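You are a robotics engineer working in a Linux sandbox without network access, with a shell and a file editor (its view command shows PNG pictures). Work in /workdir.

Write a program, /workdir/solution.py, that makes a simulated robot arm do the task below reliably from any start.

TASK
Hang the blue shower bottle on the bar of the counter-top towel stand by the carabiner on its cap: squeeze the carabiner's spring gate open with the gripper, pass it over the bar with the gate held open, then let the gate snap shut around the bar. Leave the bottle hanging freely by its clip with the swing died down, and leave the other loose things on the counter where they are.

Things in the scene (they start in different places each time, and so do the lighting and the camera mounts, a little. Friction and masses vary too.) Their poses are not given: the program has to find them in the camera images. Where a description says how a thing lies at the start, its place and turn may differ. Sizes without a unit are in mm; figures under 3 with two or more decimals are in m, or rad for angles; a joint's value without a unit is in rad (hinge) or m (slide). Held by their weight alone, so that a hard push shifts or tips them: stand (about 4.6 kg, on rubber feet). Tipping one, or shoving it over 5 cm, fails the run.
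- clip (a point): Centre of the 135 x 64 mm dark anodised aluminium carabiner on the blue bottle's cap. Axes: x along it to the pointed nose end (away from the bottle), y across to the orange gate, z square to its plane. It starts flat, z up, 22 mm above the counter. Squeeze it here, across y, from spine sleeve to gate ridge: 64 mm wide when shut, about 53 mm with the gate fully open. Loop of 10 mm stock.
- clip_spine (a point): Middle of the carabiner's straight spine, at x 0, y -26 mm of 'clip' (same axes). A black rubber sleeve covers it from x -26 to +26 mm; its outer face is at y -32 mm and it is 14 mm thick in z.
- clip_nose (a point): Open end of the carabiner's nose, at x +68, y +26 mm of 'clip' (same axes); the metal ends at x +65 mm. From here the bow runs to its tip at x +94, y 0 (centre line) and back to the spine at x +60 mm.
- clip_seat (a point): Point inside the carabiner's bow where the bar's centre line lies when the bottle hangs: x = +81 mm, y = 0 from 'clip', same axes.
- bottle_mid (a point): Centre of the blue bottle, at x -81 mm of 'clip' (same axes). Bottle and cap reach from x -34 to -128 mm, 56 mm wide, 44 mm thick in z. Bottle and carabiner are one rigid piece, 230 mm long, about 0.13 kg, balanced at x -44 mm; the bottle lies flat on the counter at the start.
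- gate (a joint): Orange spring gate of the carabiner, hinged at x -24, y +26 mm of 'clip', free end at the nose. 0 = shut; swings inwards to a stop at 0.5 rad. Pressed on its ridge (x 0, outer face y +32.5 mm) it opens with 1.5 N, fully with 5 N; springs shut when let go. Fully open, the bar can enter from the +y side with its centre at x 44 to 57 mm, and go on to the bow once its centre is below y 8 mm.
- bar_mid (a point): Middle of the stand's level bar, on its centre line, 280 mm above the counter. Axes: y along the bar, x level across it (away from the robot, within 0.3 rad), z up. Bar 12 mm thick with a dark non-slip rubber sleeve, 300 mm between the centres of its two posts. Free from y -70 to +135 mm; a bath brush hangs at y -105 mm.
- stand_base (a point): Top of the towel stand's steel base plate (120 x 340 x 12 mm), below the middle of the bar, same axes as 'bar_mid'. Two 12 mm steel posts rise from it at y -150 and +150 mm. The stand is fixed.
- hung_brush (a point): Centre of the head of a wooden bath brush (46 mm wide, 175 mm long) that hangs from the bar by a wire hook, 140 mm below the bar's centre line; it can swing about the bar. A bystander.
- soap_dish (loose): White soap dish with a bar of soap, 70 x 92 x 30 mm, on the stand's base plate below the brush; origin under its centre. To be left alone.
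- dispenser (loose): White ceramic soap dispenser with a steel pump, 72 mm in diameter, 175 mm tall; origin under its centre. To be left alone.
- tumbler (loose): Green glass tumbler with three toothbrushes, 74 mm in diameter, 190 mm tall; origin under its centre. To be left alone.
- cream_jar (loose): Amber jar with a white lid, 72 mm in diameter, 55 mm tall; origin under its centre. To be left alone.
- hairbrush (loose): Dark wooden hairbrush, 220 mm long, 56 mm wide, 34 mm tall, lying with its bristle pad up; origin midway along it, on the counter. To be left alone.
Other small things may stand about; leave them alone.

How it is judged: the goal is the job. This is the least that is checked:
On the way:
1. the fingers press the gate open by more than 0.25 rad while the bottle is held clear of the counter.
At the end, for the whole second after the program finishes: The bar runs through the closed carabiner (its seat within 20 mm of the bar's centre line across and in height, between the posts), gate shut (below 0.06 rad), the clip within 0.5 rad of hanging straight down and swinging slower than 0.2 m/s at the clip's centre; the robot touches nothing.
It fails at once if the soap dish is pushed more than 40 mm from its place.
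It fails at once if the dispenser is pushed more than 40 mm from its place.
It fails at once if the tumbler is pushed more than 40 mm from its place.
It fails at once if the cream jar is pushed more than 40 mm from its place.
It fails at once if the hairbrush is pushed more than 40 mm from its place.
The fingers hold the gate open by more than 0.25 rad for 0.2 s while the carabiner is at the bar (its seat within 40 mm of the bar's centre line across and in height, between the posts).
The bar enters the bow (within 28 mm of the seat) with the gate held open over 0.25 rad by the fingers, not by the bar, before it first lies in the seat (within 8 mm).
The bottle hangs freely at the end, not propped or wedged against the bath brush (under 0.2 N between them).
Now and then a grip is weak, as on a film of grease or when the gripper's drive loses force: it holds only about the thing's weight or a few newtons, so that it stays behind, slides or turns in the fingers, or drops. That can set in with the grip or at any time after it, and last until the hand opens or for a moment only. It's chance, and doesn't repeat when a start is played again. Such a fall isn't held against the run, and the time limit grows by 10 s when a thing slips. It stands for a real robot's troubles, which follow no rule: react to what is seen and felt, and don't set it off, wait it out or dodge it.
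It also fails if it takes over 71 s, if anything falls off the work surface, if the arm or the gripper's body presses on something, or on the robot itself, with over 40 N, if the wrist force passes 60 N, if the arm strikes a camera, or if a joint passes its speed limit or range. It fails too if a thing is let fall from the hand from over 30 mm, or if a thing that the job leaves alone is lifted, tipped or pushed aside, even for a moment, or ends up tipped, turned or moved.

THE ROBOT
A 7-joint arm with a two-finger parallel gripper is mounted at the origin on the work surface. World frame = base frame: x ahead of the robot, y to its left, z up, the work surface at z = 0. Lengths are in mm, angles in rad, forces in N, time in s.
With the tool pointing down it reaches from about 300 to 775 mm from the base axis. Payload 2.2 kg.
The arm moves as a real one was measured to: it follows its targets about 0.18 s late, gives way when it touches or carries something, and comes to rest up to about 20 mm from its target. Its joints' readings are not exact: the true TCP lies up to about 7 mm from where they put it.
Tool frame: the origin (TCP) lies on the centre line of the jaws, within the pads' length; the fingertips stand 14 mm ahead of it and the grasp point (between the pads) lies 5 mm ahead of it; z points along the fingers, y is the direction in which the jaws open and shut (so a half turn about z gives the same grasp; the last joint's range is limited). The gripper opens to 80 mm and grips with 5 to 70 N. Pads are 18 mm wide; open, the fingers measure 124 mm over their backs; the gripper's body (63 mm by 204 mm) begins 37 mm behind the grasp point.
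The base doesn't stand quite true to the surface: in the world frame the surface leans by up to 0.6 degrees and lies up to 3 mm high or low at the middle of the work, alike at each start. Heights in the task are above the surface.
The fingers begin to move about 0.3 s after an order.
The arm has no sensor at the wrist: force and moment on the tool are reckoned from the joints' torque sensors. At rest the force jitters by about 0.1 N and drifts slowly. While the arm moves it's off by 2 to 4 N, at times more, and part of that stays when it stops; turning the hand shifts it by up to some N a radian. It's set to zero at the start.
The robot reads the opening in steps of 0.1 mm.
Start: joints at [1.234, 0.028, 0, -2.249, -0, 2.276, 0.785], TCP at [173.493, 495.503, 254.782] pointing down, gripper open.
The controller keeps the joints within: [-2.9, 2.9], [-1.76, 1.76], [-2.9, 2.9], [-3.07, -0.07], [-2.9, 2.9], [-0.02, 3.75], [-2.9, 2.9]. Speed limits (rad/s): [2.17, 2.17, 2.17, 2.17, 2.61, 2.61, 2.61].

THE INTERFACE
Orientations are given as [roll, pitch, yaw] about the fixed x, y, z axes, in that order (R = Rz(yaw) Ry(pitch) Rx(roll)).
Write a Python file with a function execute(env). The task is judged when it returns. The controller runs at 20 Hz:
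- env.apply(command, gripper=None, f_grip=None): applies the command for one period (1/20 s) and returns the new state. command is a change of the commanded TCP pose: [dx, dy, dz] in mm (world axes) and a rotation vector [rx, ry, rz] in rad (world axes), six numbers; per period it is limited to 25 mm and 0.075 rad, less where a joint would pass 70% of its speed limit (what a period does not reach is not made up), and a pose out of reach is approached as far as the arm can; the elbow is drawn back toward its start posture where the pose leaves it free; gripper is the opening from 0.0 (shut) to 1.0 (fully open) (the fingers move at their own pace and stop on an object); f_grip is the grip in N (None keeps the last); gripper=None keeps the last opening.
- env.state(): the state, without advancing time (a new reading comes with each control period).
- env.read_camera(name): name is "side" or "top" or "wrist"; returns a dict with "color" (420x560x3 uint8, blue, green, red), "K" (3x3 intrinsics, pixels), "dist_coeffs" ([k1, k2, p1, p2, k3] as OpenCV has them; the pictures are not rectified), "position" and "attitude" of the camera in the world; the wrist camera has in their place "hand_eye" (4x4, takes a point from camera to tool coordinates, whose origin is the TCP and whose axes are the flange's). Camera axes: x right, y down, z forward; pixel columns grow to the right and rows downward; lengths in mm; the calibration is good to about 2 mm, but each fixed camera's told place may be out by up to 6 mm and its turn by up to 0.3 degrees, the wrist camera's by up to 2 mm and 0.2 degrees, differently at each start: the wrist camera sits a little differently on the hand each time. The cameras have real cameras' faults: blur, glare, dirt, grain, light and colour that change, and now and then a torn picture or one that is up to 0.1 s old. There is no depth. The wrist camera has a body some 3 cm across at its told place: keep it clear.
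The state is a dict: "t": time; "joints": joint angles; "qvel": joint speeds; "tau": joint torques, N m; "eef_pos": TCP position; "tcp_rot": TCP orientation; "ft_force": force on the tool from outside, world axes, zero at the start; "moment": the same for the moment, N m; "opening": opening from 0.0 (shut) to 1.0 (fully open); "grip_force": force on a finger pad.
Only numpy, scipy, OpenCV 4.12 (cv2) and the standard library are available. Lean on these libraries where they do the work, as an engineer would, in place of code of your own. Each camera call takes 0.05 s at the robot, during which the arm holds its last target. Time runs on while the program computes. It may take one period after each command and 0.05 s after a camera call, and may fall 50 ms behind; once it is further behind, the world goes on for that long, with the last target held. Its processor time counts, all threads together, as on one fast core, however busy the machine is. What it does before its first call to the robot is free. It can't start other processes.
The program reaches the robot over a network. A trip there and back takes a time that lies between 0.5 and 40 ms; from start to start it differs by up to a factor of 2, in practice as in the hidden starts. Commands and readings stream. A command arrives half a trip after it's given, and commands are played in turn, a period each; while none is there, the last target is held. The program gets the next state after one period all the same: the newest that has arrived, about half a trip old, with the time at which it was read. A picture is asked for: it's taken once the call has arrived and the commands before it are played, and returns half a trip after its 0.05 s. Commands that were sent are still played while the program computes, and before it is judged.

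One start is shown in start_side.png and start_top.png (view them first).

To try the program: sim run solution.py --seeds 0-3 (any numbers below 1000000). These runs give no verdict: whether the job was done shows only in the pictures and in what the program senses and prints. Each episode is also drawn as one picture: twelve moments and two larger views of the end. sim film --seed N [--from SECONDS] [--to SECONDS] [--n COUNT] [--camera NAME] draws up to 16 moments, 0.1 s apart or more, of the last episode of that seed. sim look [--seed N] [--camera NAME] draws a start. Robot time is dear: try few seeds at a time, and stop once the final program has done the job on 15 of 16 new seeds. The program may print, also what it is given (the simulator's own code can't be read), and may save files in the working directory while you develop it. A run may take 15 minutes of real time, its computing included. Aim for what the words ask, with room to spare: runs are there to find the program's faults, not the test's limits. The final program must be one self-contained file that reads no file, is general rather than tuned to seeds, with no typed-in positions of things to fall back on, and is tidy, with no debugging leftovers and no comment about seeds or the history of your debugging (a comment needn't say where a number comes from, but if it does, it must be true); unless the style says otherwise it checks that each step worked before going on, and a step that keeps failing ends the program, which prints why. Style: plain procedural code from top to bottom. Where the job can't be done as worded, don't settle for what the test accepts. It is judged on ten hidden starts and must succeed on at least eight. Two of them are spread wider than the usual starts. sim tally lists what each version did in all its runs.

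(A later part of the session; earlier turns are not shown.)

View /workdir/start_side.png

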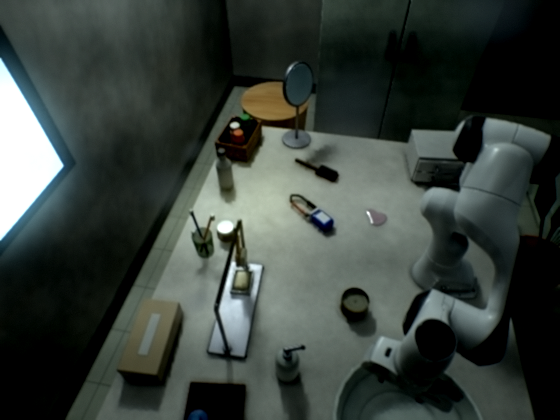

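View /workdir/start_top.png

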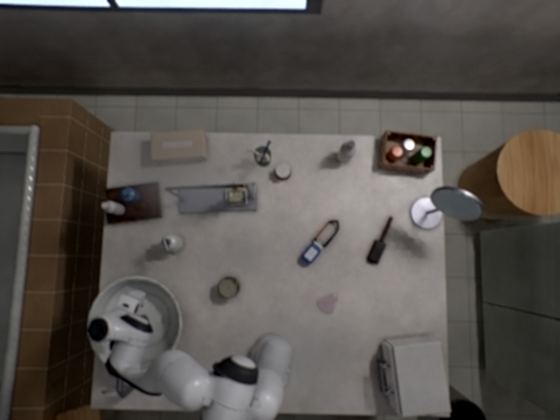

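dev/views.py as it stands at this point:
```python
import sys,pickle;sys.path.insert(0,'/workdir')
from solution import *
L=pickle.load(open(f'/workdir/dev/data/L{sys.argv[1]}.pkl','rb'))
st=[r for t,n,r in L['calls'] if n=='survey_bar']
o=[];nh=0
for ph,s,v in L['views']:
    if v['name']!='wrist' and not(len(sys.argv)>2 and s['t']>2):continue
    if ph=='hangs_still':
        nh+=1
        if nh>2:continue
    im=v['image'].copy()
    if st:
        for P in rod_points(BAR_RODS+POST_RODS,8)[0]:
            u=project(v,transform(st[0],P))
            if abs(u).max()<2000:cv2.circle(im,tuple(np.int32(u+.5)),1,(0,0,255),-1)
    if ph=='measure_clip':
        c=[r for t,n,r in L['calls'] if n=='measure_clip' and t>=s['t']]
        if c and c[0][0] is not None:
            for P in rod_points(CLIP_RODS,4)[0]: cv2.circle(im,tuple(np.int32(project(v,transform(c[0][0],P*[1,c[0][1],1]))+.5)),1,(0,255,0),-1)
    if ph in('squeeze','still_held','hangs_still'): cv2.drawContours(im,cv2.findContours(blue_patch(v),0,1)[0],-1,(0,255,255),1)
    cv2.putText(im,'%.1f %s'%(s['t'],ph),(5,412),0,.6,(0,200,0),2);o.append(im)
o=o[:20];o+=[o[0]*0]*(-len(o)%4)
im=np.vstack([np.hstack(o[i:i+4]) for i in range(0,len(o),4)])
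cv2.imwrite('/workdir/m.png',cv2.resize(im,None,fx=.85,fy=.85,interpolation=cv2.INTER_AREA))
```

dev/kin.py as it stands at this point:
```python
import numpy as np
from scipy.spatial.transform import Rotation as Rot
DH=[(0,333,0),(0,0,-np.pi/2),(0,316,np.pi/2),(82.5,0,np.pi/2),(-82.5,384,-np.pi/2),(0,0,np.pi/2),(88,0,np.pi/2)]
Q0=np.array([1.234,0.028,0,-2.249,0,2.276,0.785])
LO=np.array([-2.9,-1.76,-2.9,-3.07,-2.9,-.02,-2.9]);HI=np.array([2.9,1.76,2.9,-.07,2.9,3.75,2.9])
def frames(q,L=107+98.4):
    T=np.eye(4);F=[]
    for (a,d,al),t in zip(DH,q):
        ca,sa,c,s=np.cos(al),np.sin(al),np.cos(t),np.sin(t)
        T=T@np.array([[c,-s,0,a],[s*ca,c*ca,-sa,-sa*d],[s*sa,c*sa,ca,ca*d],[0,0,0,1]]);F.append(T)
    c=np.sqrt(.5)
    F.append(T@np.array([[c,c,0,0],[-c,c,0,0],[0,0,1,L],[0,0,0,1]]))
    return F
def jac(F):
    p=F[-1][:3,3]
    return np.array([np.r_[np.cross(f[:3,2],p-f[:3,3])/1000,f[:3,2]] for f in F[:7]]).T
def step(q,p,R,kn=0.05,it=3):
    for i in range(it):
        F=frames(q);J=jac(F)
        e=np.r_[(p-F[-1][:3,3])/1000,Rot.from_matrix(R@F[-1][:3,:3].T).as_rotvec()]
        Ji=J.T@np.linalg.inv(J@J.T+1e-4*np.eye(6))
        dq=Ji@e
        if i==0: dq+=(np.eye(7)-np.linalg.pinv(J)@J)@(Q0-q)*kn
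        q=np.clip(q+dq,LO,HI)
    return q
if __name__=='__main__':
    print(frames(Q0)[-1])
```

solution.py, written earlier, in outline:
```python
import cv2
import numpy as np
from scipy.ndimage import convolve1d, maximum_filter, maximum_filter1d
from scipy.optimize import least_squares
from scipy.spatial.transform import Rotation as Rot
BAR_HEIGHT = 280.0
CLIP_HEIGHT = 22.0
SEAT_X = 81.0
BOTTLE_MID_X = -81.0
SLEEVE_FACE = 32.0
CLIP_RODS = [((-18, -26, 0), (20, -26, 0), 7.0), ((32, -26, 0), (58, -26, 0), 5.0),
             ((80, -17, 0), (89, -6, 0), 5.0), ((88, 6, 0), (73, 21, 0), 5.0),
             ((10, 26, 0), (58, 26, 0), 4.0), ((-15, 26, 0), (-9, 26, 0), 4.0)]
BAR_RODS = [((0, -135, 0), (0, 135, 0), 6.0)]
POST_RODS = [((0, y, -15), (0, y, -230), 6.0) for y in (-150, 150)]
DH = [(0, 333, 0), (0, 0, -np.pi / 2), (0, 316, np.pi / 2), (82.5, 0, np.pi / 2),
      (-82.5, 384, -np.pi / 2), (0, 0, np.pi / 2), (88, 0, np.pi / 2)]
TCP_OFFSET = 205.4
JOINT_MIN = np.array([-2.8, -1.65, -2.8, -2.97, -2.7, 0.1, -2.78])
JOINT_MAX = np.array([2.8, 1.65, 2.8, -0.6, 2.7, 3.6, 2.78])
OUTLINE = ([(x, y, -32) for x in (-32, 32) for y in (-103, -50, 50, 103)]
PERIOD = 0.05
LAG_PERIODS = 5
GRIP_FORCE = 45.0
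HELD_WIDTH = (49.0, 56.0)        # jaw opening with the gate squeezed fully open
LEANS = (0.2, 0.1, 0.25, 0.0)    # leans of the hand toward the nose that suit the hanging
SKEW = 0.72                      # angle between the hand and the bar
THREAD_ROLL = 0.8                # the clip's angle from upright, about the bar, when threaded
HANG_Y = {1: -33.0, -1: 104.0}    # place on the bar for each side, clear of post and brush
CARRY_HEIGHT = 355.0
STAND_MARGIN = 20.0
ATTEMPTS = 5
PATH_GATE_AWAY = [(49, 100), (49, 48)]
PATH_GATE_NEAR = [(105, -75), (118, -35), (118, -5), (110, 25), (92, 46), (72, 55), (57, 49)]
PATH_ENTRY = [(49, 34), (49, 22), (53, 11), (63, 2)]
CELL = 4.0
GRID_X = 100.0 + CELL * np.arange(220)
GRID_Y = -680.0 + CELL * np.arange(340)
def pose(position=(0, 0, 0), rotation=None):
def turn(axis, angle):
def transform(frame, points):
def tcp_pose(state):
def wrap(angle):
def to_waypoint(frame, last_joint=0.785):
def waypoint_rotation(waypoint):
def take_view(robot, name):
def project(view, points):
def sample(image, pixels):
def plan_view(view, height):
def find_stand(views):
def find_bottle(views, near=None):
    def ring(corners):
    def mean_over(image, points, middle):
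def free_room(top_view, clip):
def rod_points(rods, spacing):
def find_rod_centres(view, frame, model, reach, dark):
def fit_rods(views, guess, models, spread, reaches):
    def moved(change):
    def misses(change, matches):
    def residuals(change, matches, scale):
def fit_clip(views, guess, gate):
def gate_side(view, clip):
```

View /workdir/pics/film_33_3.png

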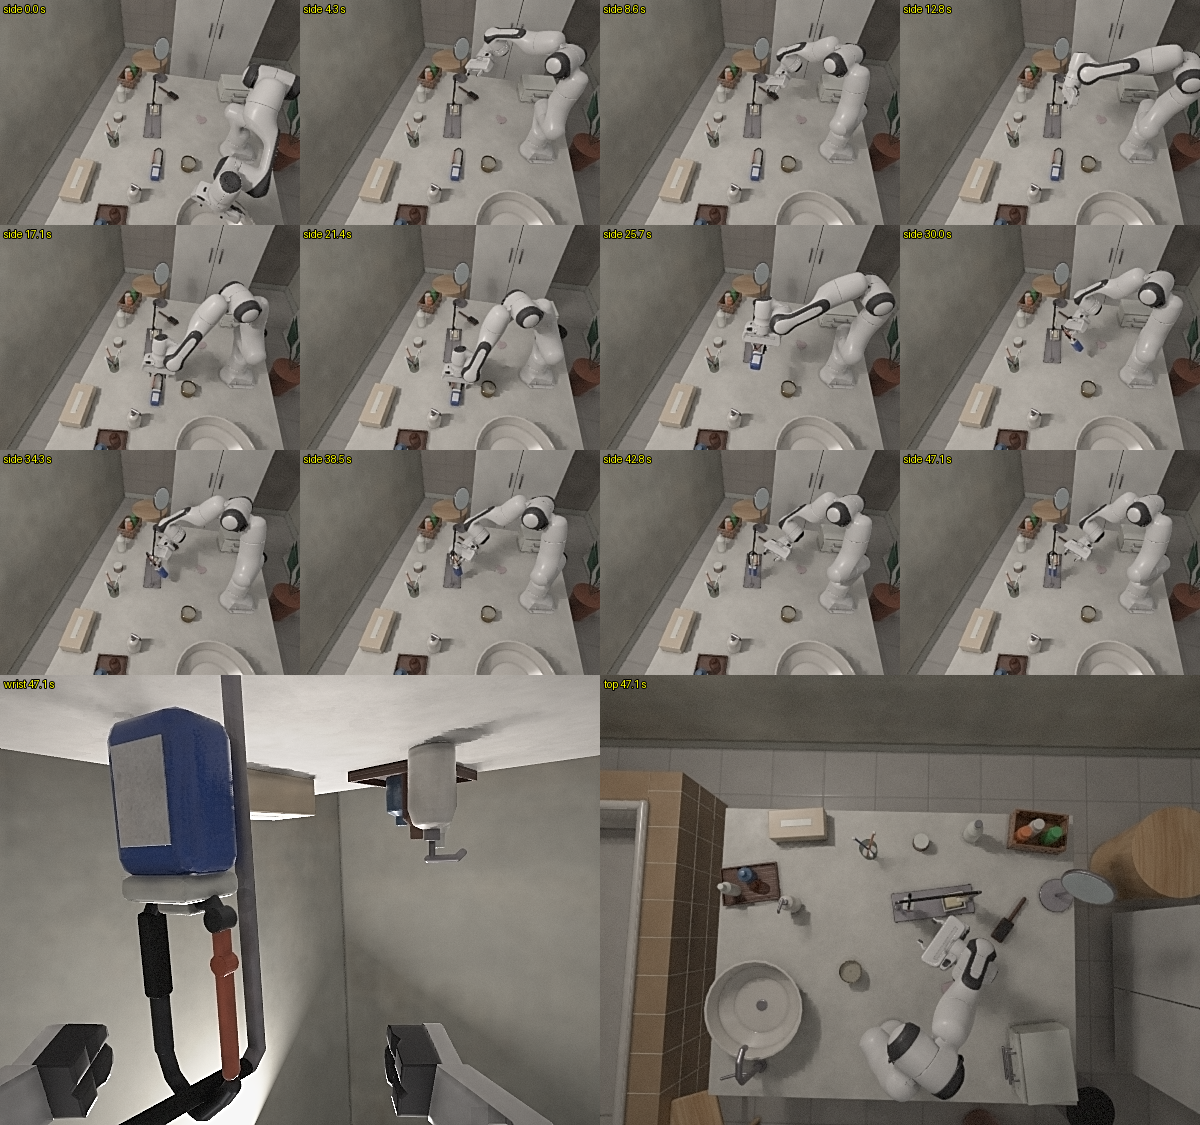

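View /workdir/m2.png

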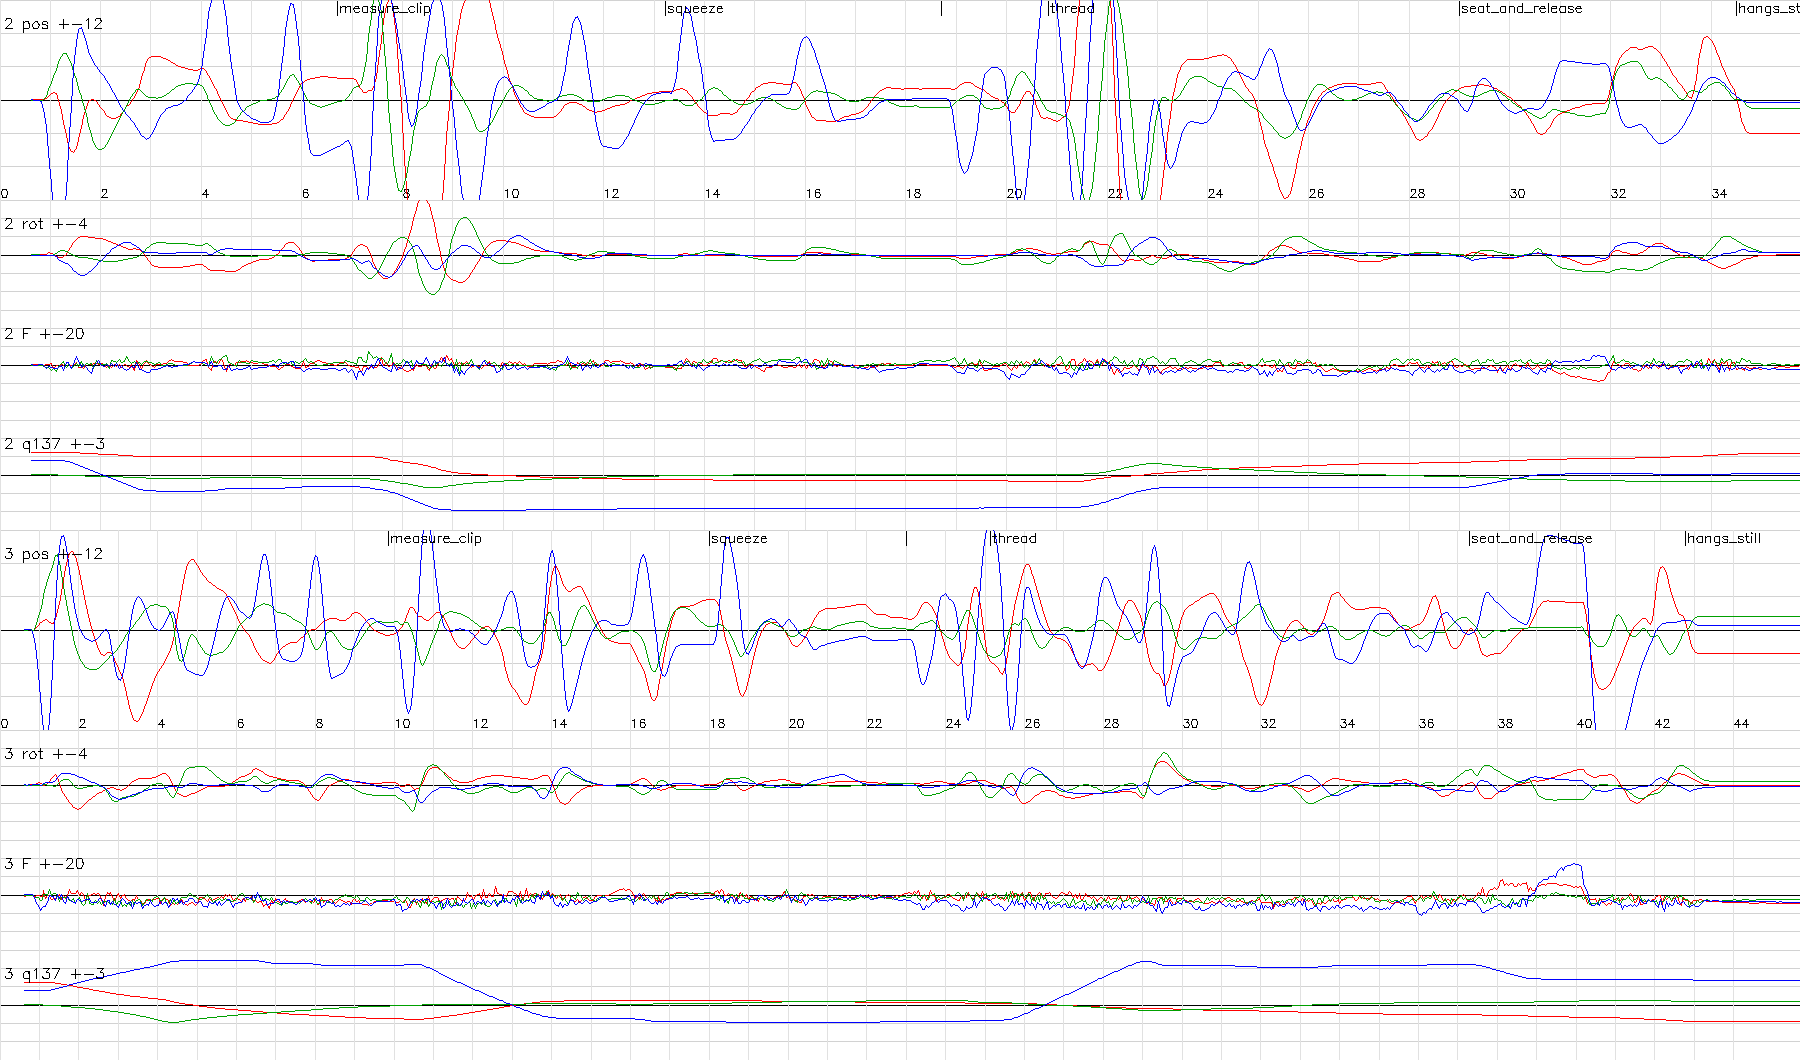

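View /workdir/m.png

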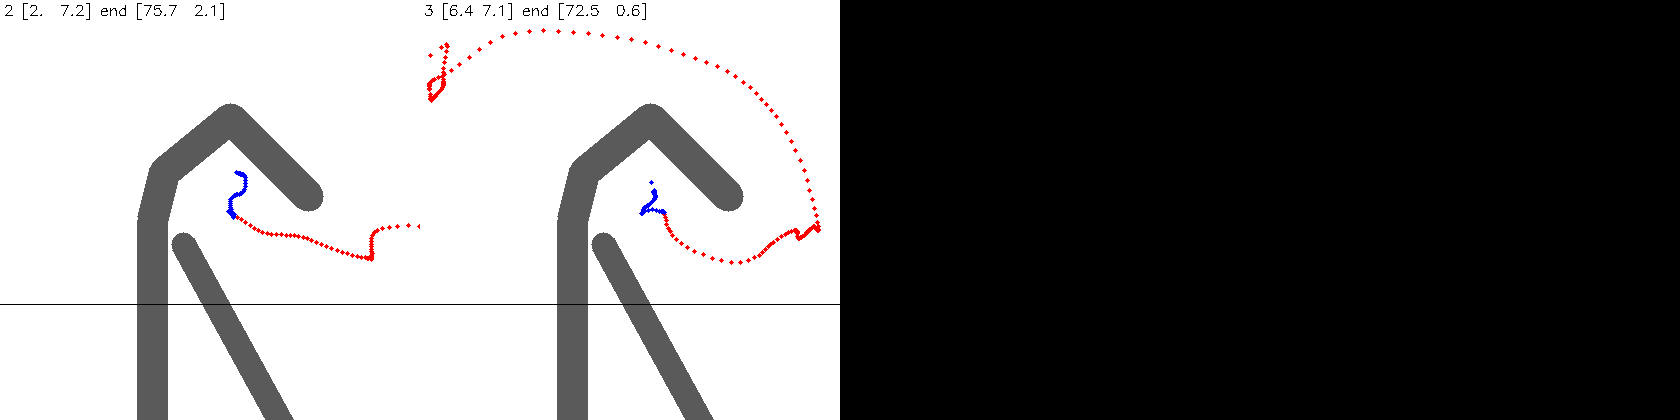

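```bash
cd /workdir; python3 dev/views.py 3; cd dev; cat > ident.py <<'E'
import sys,pickle;sys.path.insert(0,'/workdir')
from solution import *
import kin
np.set_printoptions(precision=4,suppress=True,linewidth=170)
def cmds_from(L):
    St=L['steps'];out=[];s=L['views'][0][1];path=[to_waypoint(tcp_pose(s),s['joints'][6])]*5
    for i,(ph,w,due,st) in enumerate(St):
        if 'cmd' in L: out.append((L['cmd'][i],st));continue
        if ph=='seat_and_release':break
        here=tcp_pose(s);d,last=path[0],path[-1]
        sh=d[:3]-here[:3,3];tw=(waypoint_rotation(d)*Rot.from_matrix(here[:3,:3]).inv()).as_rotvec()
        c=np.r_[w[:3]-last[:3],(waypoint_rotation(w)*waypoint_rotation(last).inv()).as_rotvec()]
        nxt=[j for j in range(i,min(i+19,len(St))) if St[j][0]!='squeeze']
        if not(ph=='squeeze' and nxt and nxt[0]-i<=18): c+=np.r_[.07*sh+.2*np.tanh(sh),.1*tw]
        out.append((c,st));s=st;path=path[1:]+[w]
    return out
def qcmd(l):
    T=kin.frames(kin.Q0)[-1];p=T[:3,3].copy();R=T[:3,:3];Q=[]
    for i,(c,st) in enumerate(l):
        p=p+c[:3];R=Rot.from_rotvec(c[3:]).as_matrix()@R
        Q.append(kin.step(l[min(i+4,len(l)-1)][1]['joints'],p,R,0))
    return np.array(Q),np.array([s['joints'] for c,s in l]),np.array([s['t'] for c,s in l])
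if __name__=='__main__':
  D=[qcmd(pickle.load(open('data/p1.pkl','rb'))[0]),qcmd(cmds_from(pickle.load(open('data/L3.pkl','rb'))))]
  pickle.dump(D,open('data/id.pkl','wb'))
  rows=[]
  for C,Q,t in D:
    r=[]
    for j in range(7):
        e=(C[:-5,j]*.5+C[1:-4,j]*.5-Q[4:-1,j]);v=(Q[5:,j]-Q[3:-2,j])/.1
        im=np.full((260,260,3),255,np.uint8);cv2.line(im,(130,0),(130,260),(0,0,0));cv2.line(im,(0,130),(260,130),(0,0,0))
        for a,b in zip(v,e):cv2.circle(im,(int(130+np.arcsinh(a/.005)*22),int(130-b*1000*5)),1,(200,0,0),-1)
        r.append(im)
    rows.append(np.hstack(r))
  cv2.imwrite('../m2.png',np.vstack(rows))
E
python3 ident.py
```

View /workdir/m.png

View /workdir/m2.png

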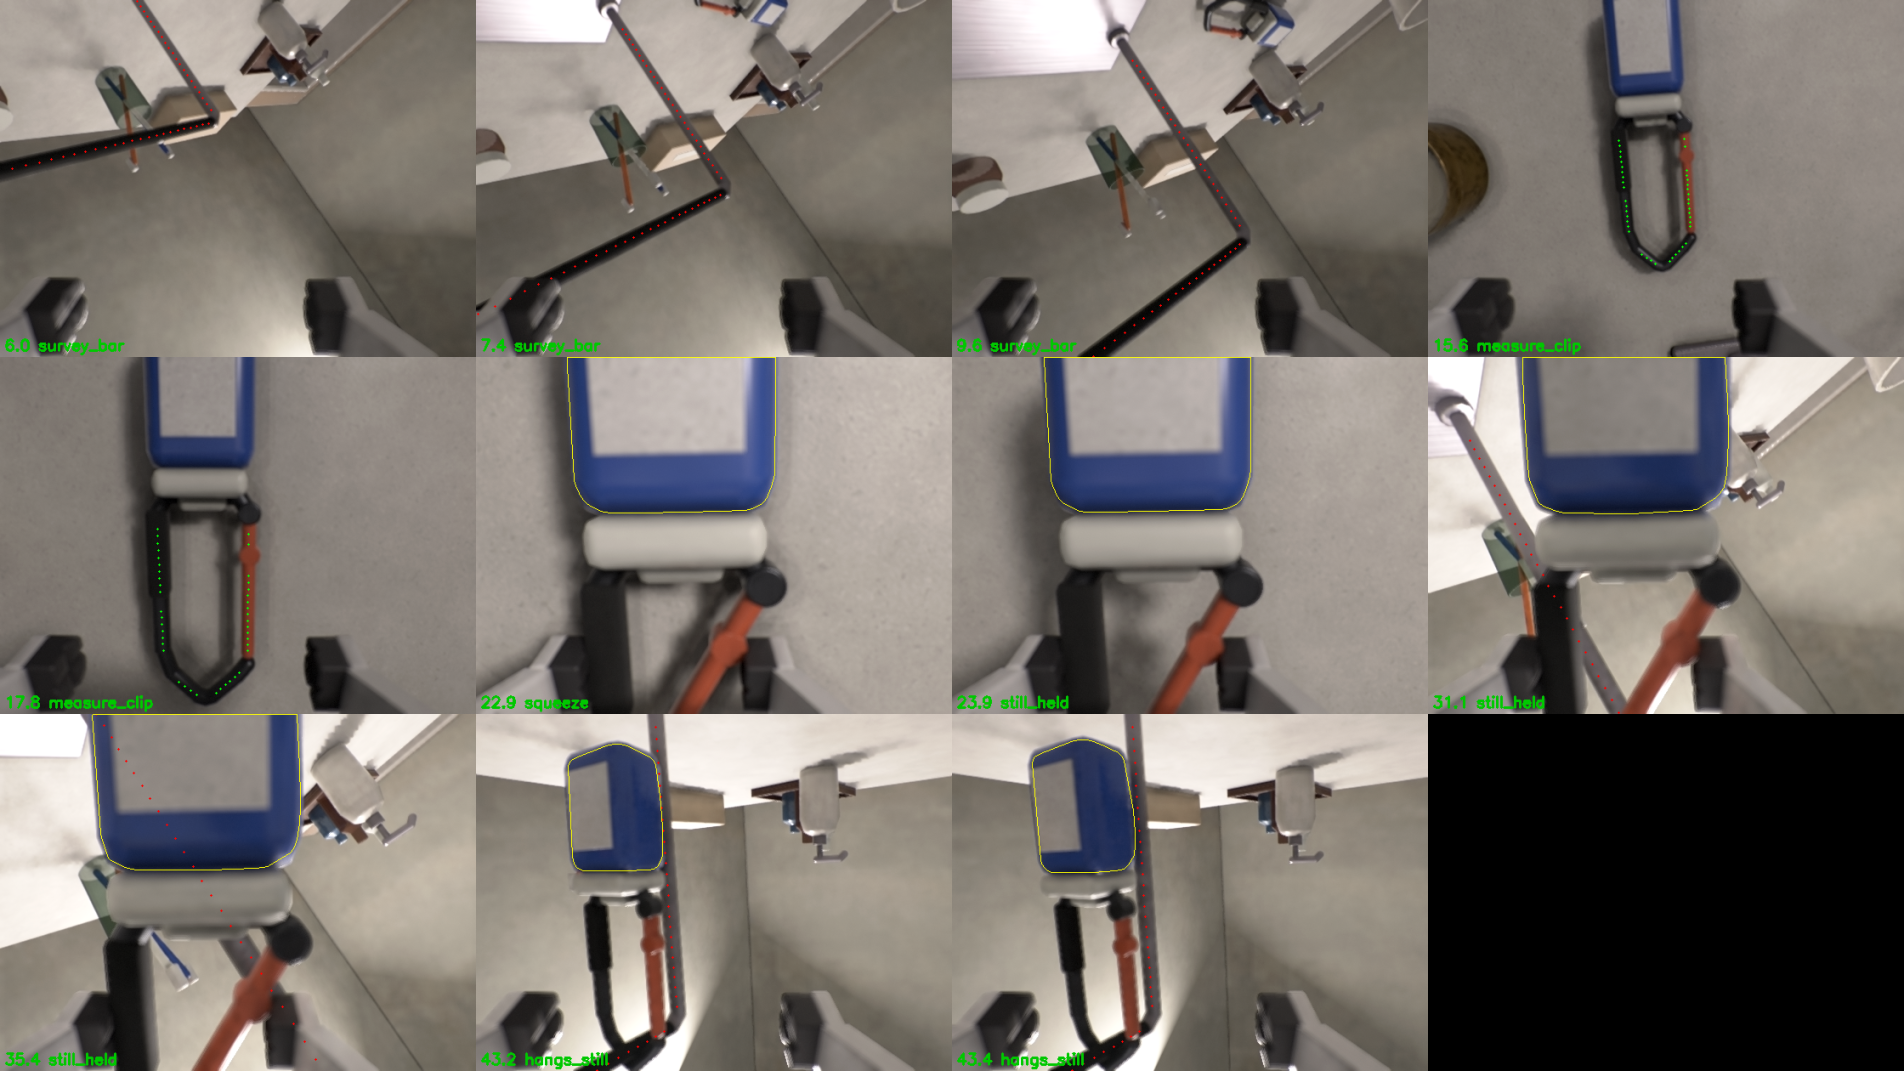

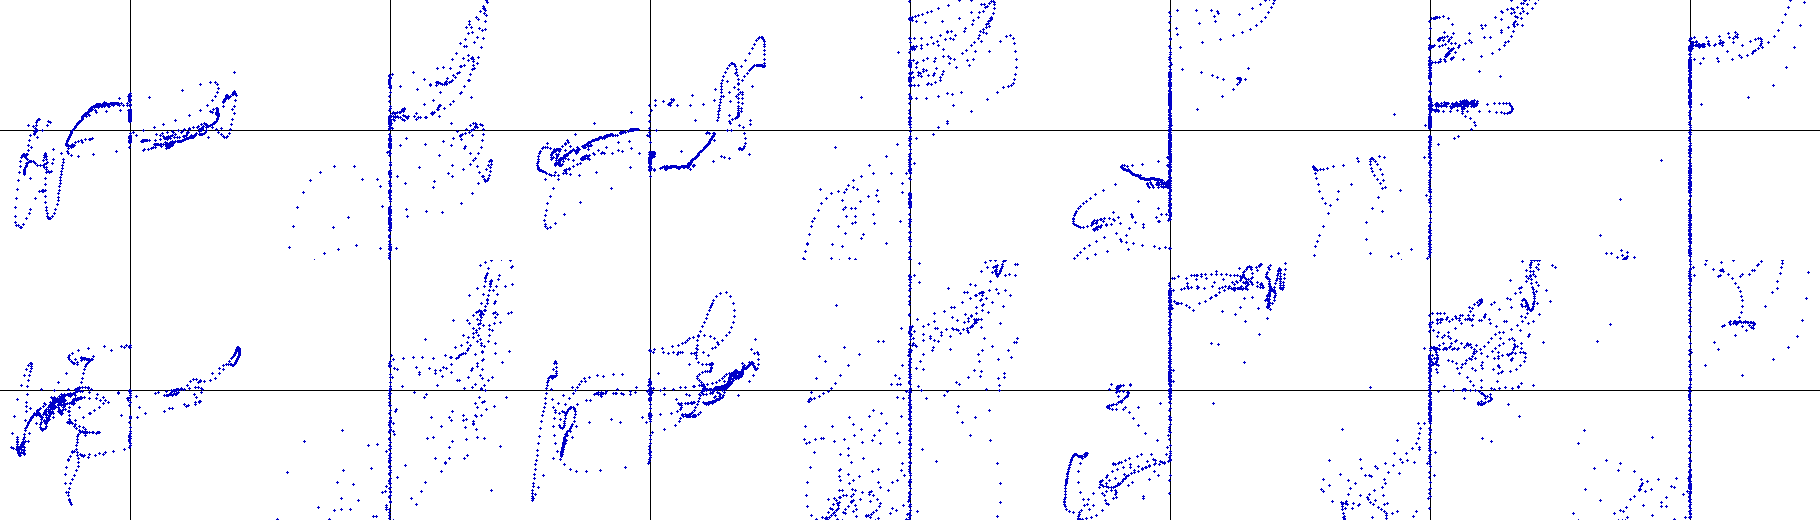

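```bash
cd /workdir/dev; cat > inhand.py <<'E'
import sys,pickle;sys.path.insert(0,'/workdir')
from solution import *
o=[]
for seed in sys.argv[1:]:
    L=pickle.load(open(f'/workdir/dev/data/L{seed}.pkl','rb'))
    g=[r for t,n,r in L['calls'] if n=='squeeze' and r][0];c=[r for t,n,r in L['calls'] if n=='measure_clip'][0][0]
    Vs=[x for x in L['views'] if x[0]=='measure_clip'][1:2]+[x for x in L['views'] if x[0]=='squeeze'][:1]
    for ph,s,v in Vs:
        im=cv2.resize(v['image'],None,fx=1.6,fy=1.6);T=tcp_pose(s)@g['clip'] if ph=='squeeze' else c;a=.5*(ph=='squeeze')
        print(s['opening']*80,s['grip_force'])
        P=[(-24+6.5*np.cos(t),26+6.5*np.sin(t),6) for t in np.arange(0,6.3,.4)]+[(x,y,7) for x in range(-26,27,4) for y in(-32,-20)]+[(-24+24*np.cos(a)+6.5*np.cos(t),26-24*np.sin(a)+6.5*np.sin(t),5) for t in np.arange(0,6.3,.4)]+[(-24+d*np.cos(a),26-d*np.sin(a),0) for d in range(0,90,4)]+[(x,y,22) for x in (-63,-111) for y in range(-20,21,4)]
        for p in P:cv2.circle(im,tuple(np.int32(1.6*project(v,transform(T,p))+.8)),2,(0,255,0),-1)
        w=s['opening']*40
        for p in [(x,y,z) for x in(-9,9) for y in(-w,w) for z in(14,5,-4)]:cv2.circle(im,tuple(np.int32(1.6*project(v,transform(tcp_pose(s),p))+.8)),3,(255,255,0),-1)
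        o.append(im)
cv2.imwrite('/workdir/m.png',np.vstack([np.hstack(o[i:i+2]) for i in range(0,len(o),2)]))
E
python3 inhand.py 2 3
```

View /workdir/m.png

```text
80.04968944099377 0.0
50.534161490683225 44.47535477775091
80.04968944099377 0.0
50.683229813664596 45.04189197323285
```

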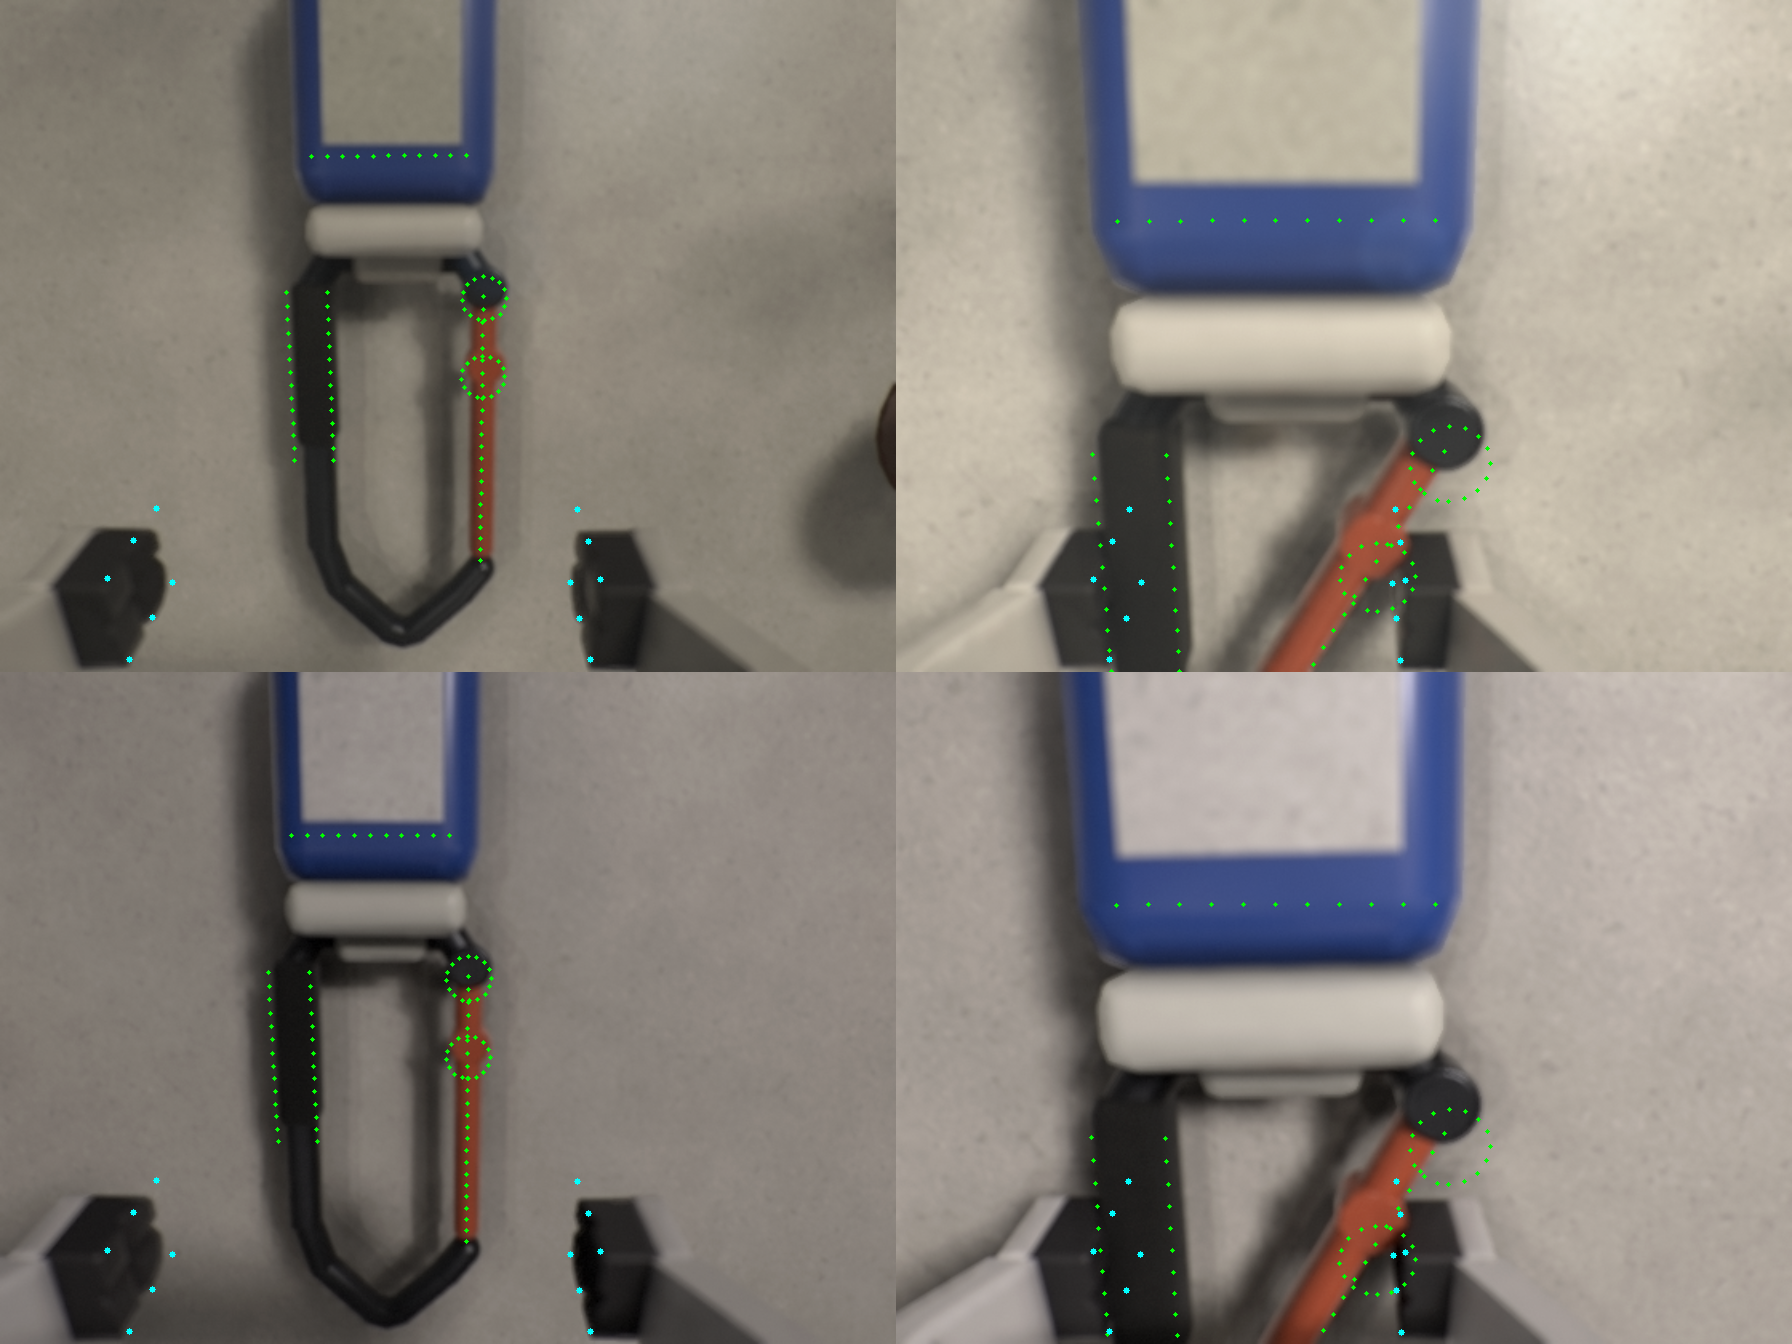

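```bash
cd /workdir/dev; cat > ident2.py <<'E'
import sys,pickle;sys.path.insert(0,'/workdir')
from ident import *
D=pickle.load(open('data/id.pkl','rb'))
def sim(c,t,q0,p,g):
    d,tau,delay,T2,b,bg=p;h=.0125
    tt=np.arange(t[0],t[-1],h);u=np.interp(tt-delay,t,c)+b+bg*np.interp(tt,t,g)
    q=q0;v=0;o=[]
    for x in u.tolist():
        a=(x-q-tau*v)/(tau*T2);vn=v+h*a;f=h*d/(tau*T2)
        v=vn-f if vn>f else vn+f if vn<-f else 0;q+=h*v;o.append(q)
    return np.interp(t,tt,o)
ls=[pickle.load(open('data/p1.pkl','rb'))[0],cmds_from(pickle.load(open('data/L3.pkl','rb')))]
for (C,Q,t),l in zip(D,ls):
    for j in range(7):
        g=convolve1d(np.array([s['tau'][j] for c,s in l]),np.ones(21)/21)
        r=least_squares(lambda p:sim(C[:,j],t,Q[0,j],p,g)-Q[:,j],[.008,.12,.05,.04,0,0],x_scale=[.003,.03,.03,.02,.003,.0002],bounds=([0,.02,-.05,.013,-1,-1],[.05,.4,.3,.3,1,1]),diff_step=None,loss='soft_l1',f_scale=.002)
        print(j+1,r.x*[1000,1,1,1,1000,1000],'rms mrad',(1000*r.fun.std()).round(2))
for s in(2,3):
    L=pickle.load(open(f'data/L{s}.pkl','rb'))
    g=[r for t,n,r in L['calls'] if n=='squeeze' and r][0];c=[r for t,n,r in L['calls'] if n=='measure_clip'][0][0]
    for ph,st,v in L['views']:
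        if ph in('measure_clip','squeeze','still_held'):
            T=c if ph=='measure_clip' else tcp_pose(st)@g['clip'];o=[]
            for z in(16,19,22):
                x,y=np.meshgrid(np.arange(-62,-30,.1),np.arange(-10,11,2.))
                o.append(-62+32*sample(blue_patch(v).astype(np.float32),project(v,transform(T,np.dstack([x,y,x*0+z])))).mean())
            print(s,ph,np.round(o,1))
E
python3 ident2.py
```

```text
1 [ 0.      0.1913  0.0194  0.044   1.97   -0.7009] rms mrad 4.05
2 [ 25.6486   0.2599  -0.0332   0.1358 -14.3211  -1.0711] rms mrad 7.76
3 [ 4.5493  0.1422  0.0625  0.1149 -3.9524  2.22  ] rms mrad 3.05
4 [15.5396  0.2206  0.0601  0.0642 56.4259 -2.2876] rms mrad 6.96
5 [12.7782  0.0968  0.125   0.0178 -1.5068 -1.526 ] rms mrad 2.8
6 [17.6254  0.1829  0.0165  0.1241 15.408  -4.4063] rms mrad 4.96
7 [  5.8797   0.1678   0.0423   0.0814  -0.0691 -40.7287] rms mrad 2.94
1 [ 0.2999  0.0924  0.1167  0.0213  1.5547 -0.6331] rms mrad 4.97
2 [21.7612  0.1114  0.1224  0.0962 11.342  -0.1678] rms mrad 9.53
3 [2.8213 0.1293 0.0734 0.077  0.3684 1.4279] rms mrad 4.67
4 [17.1335  0.076   0.1959  0.0426 20.9752 -0.8221] rms mrad 10.52
5 [18.431   0.1776  0.0162  0.0742 -4.0366  1.5125] rms mrad 4.47
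6 [14.9371  0.0895  0.1292  0.0519  8.4202 -0.4256] rms mrad 5.61
7 [ 18.2809   0.1496   0.0572   0.0702   2.1909 -18.6244] rms mrad 5.27
2 measure_clip [-51.  -50.9 -50.8]
2 measure_clip [-52.1 -51.9 -51.8]
2 squeeze [-53.5 -53.8 -54.2]
2 still_held [-53.9 -54.2 -54.5]
2 still_held [-53.4 -53.7 -54.1]
2 still_held [-53.3 -53.6 -53.9]
3 measure_clip [-51.  -50.8 -50.5]
3 measure_clip [-52.  -52.  -51.9]
3 squeeze [-54.8 -55.1 -55.3]
3 still_held [-55.  -55.3 -55.6]
3 still_held [-54.5 -54.8 -55.1]
3 still_held [-54.6 -54.9 -55.2]
```

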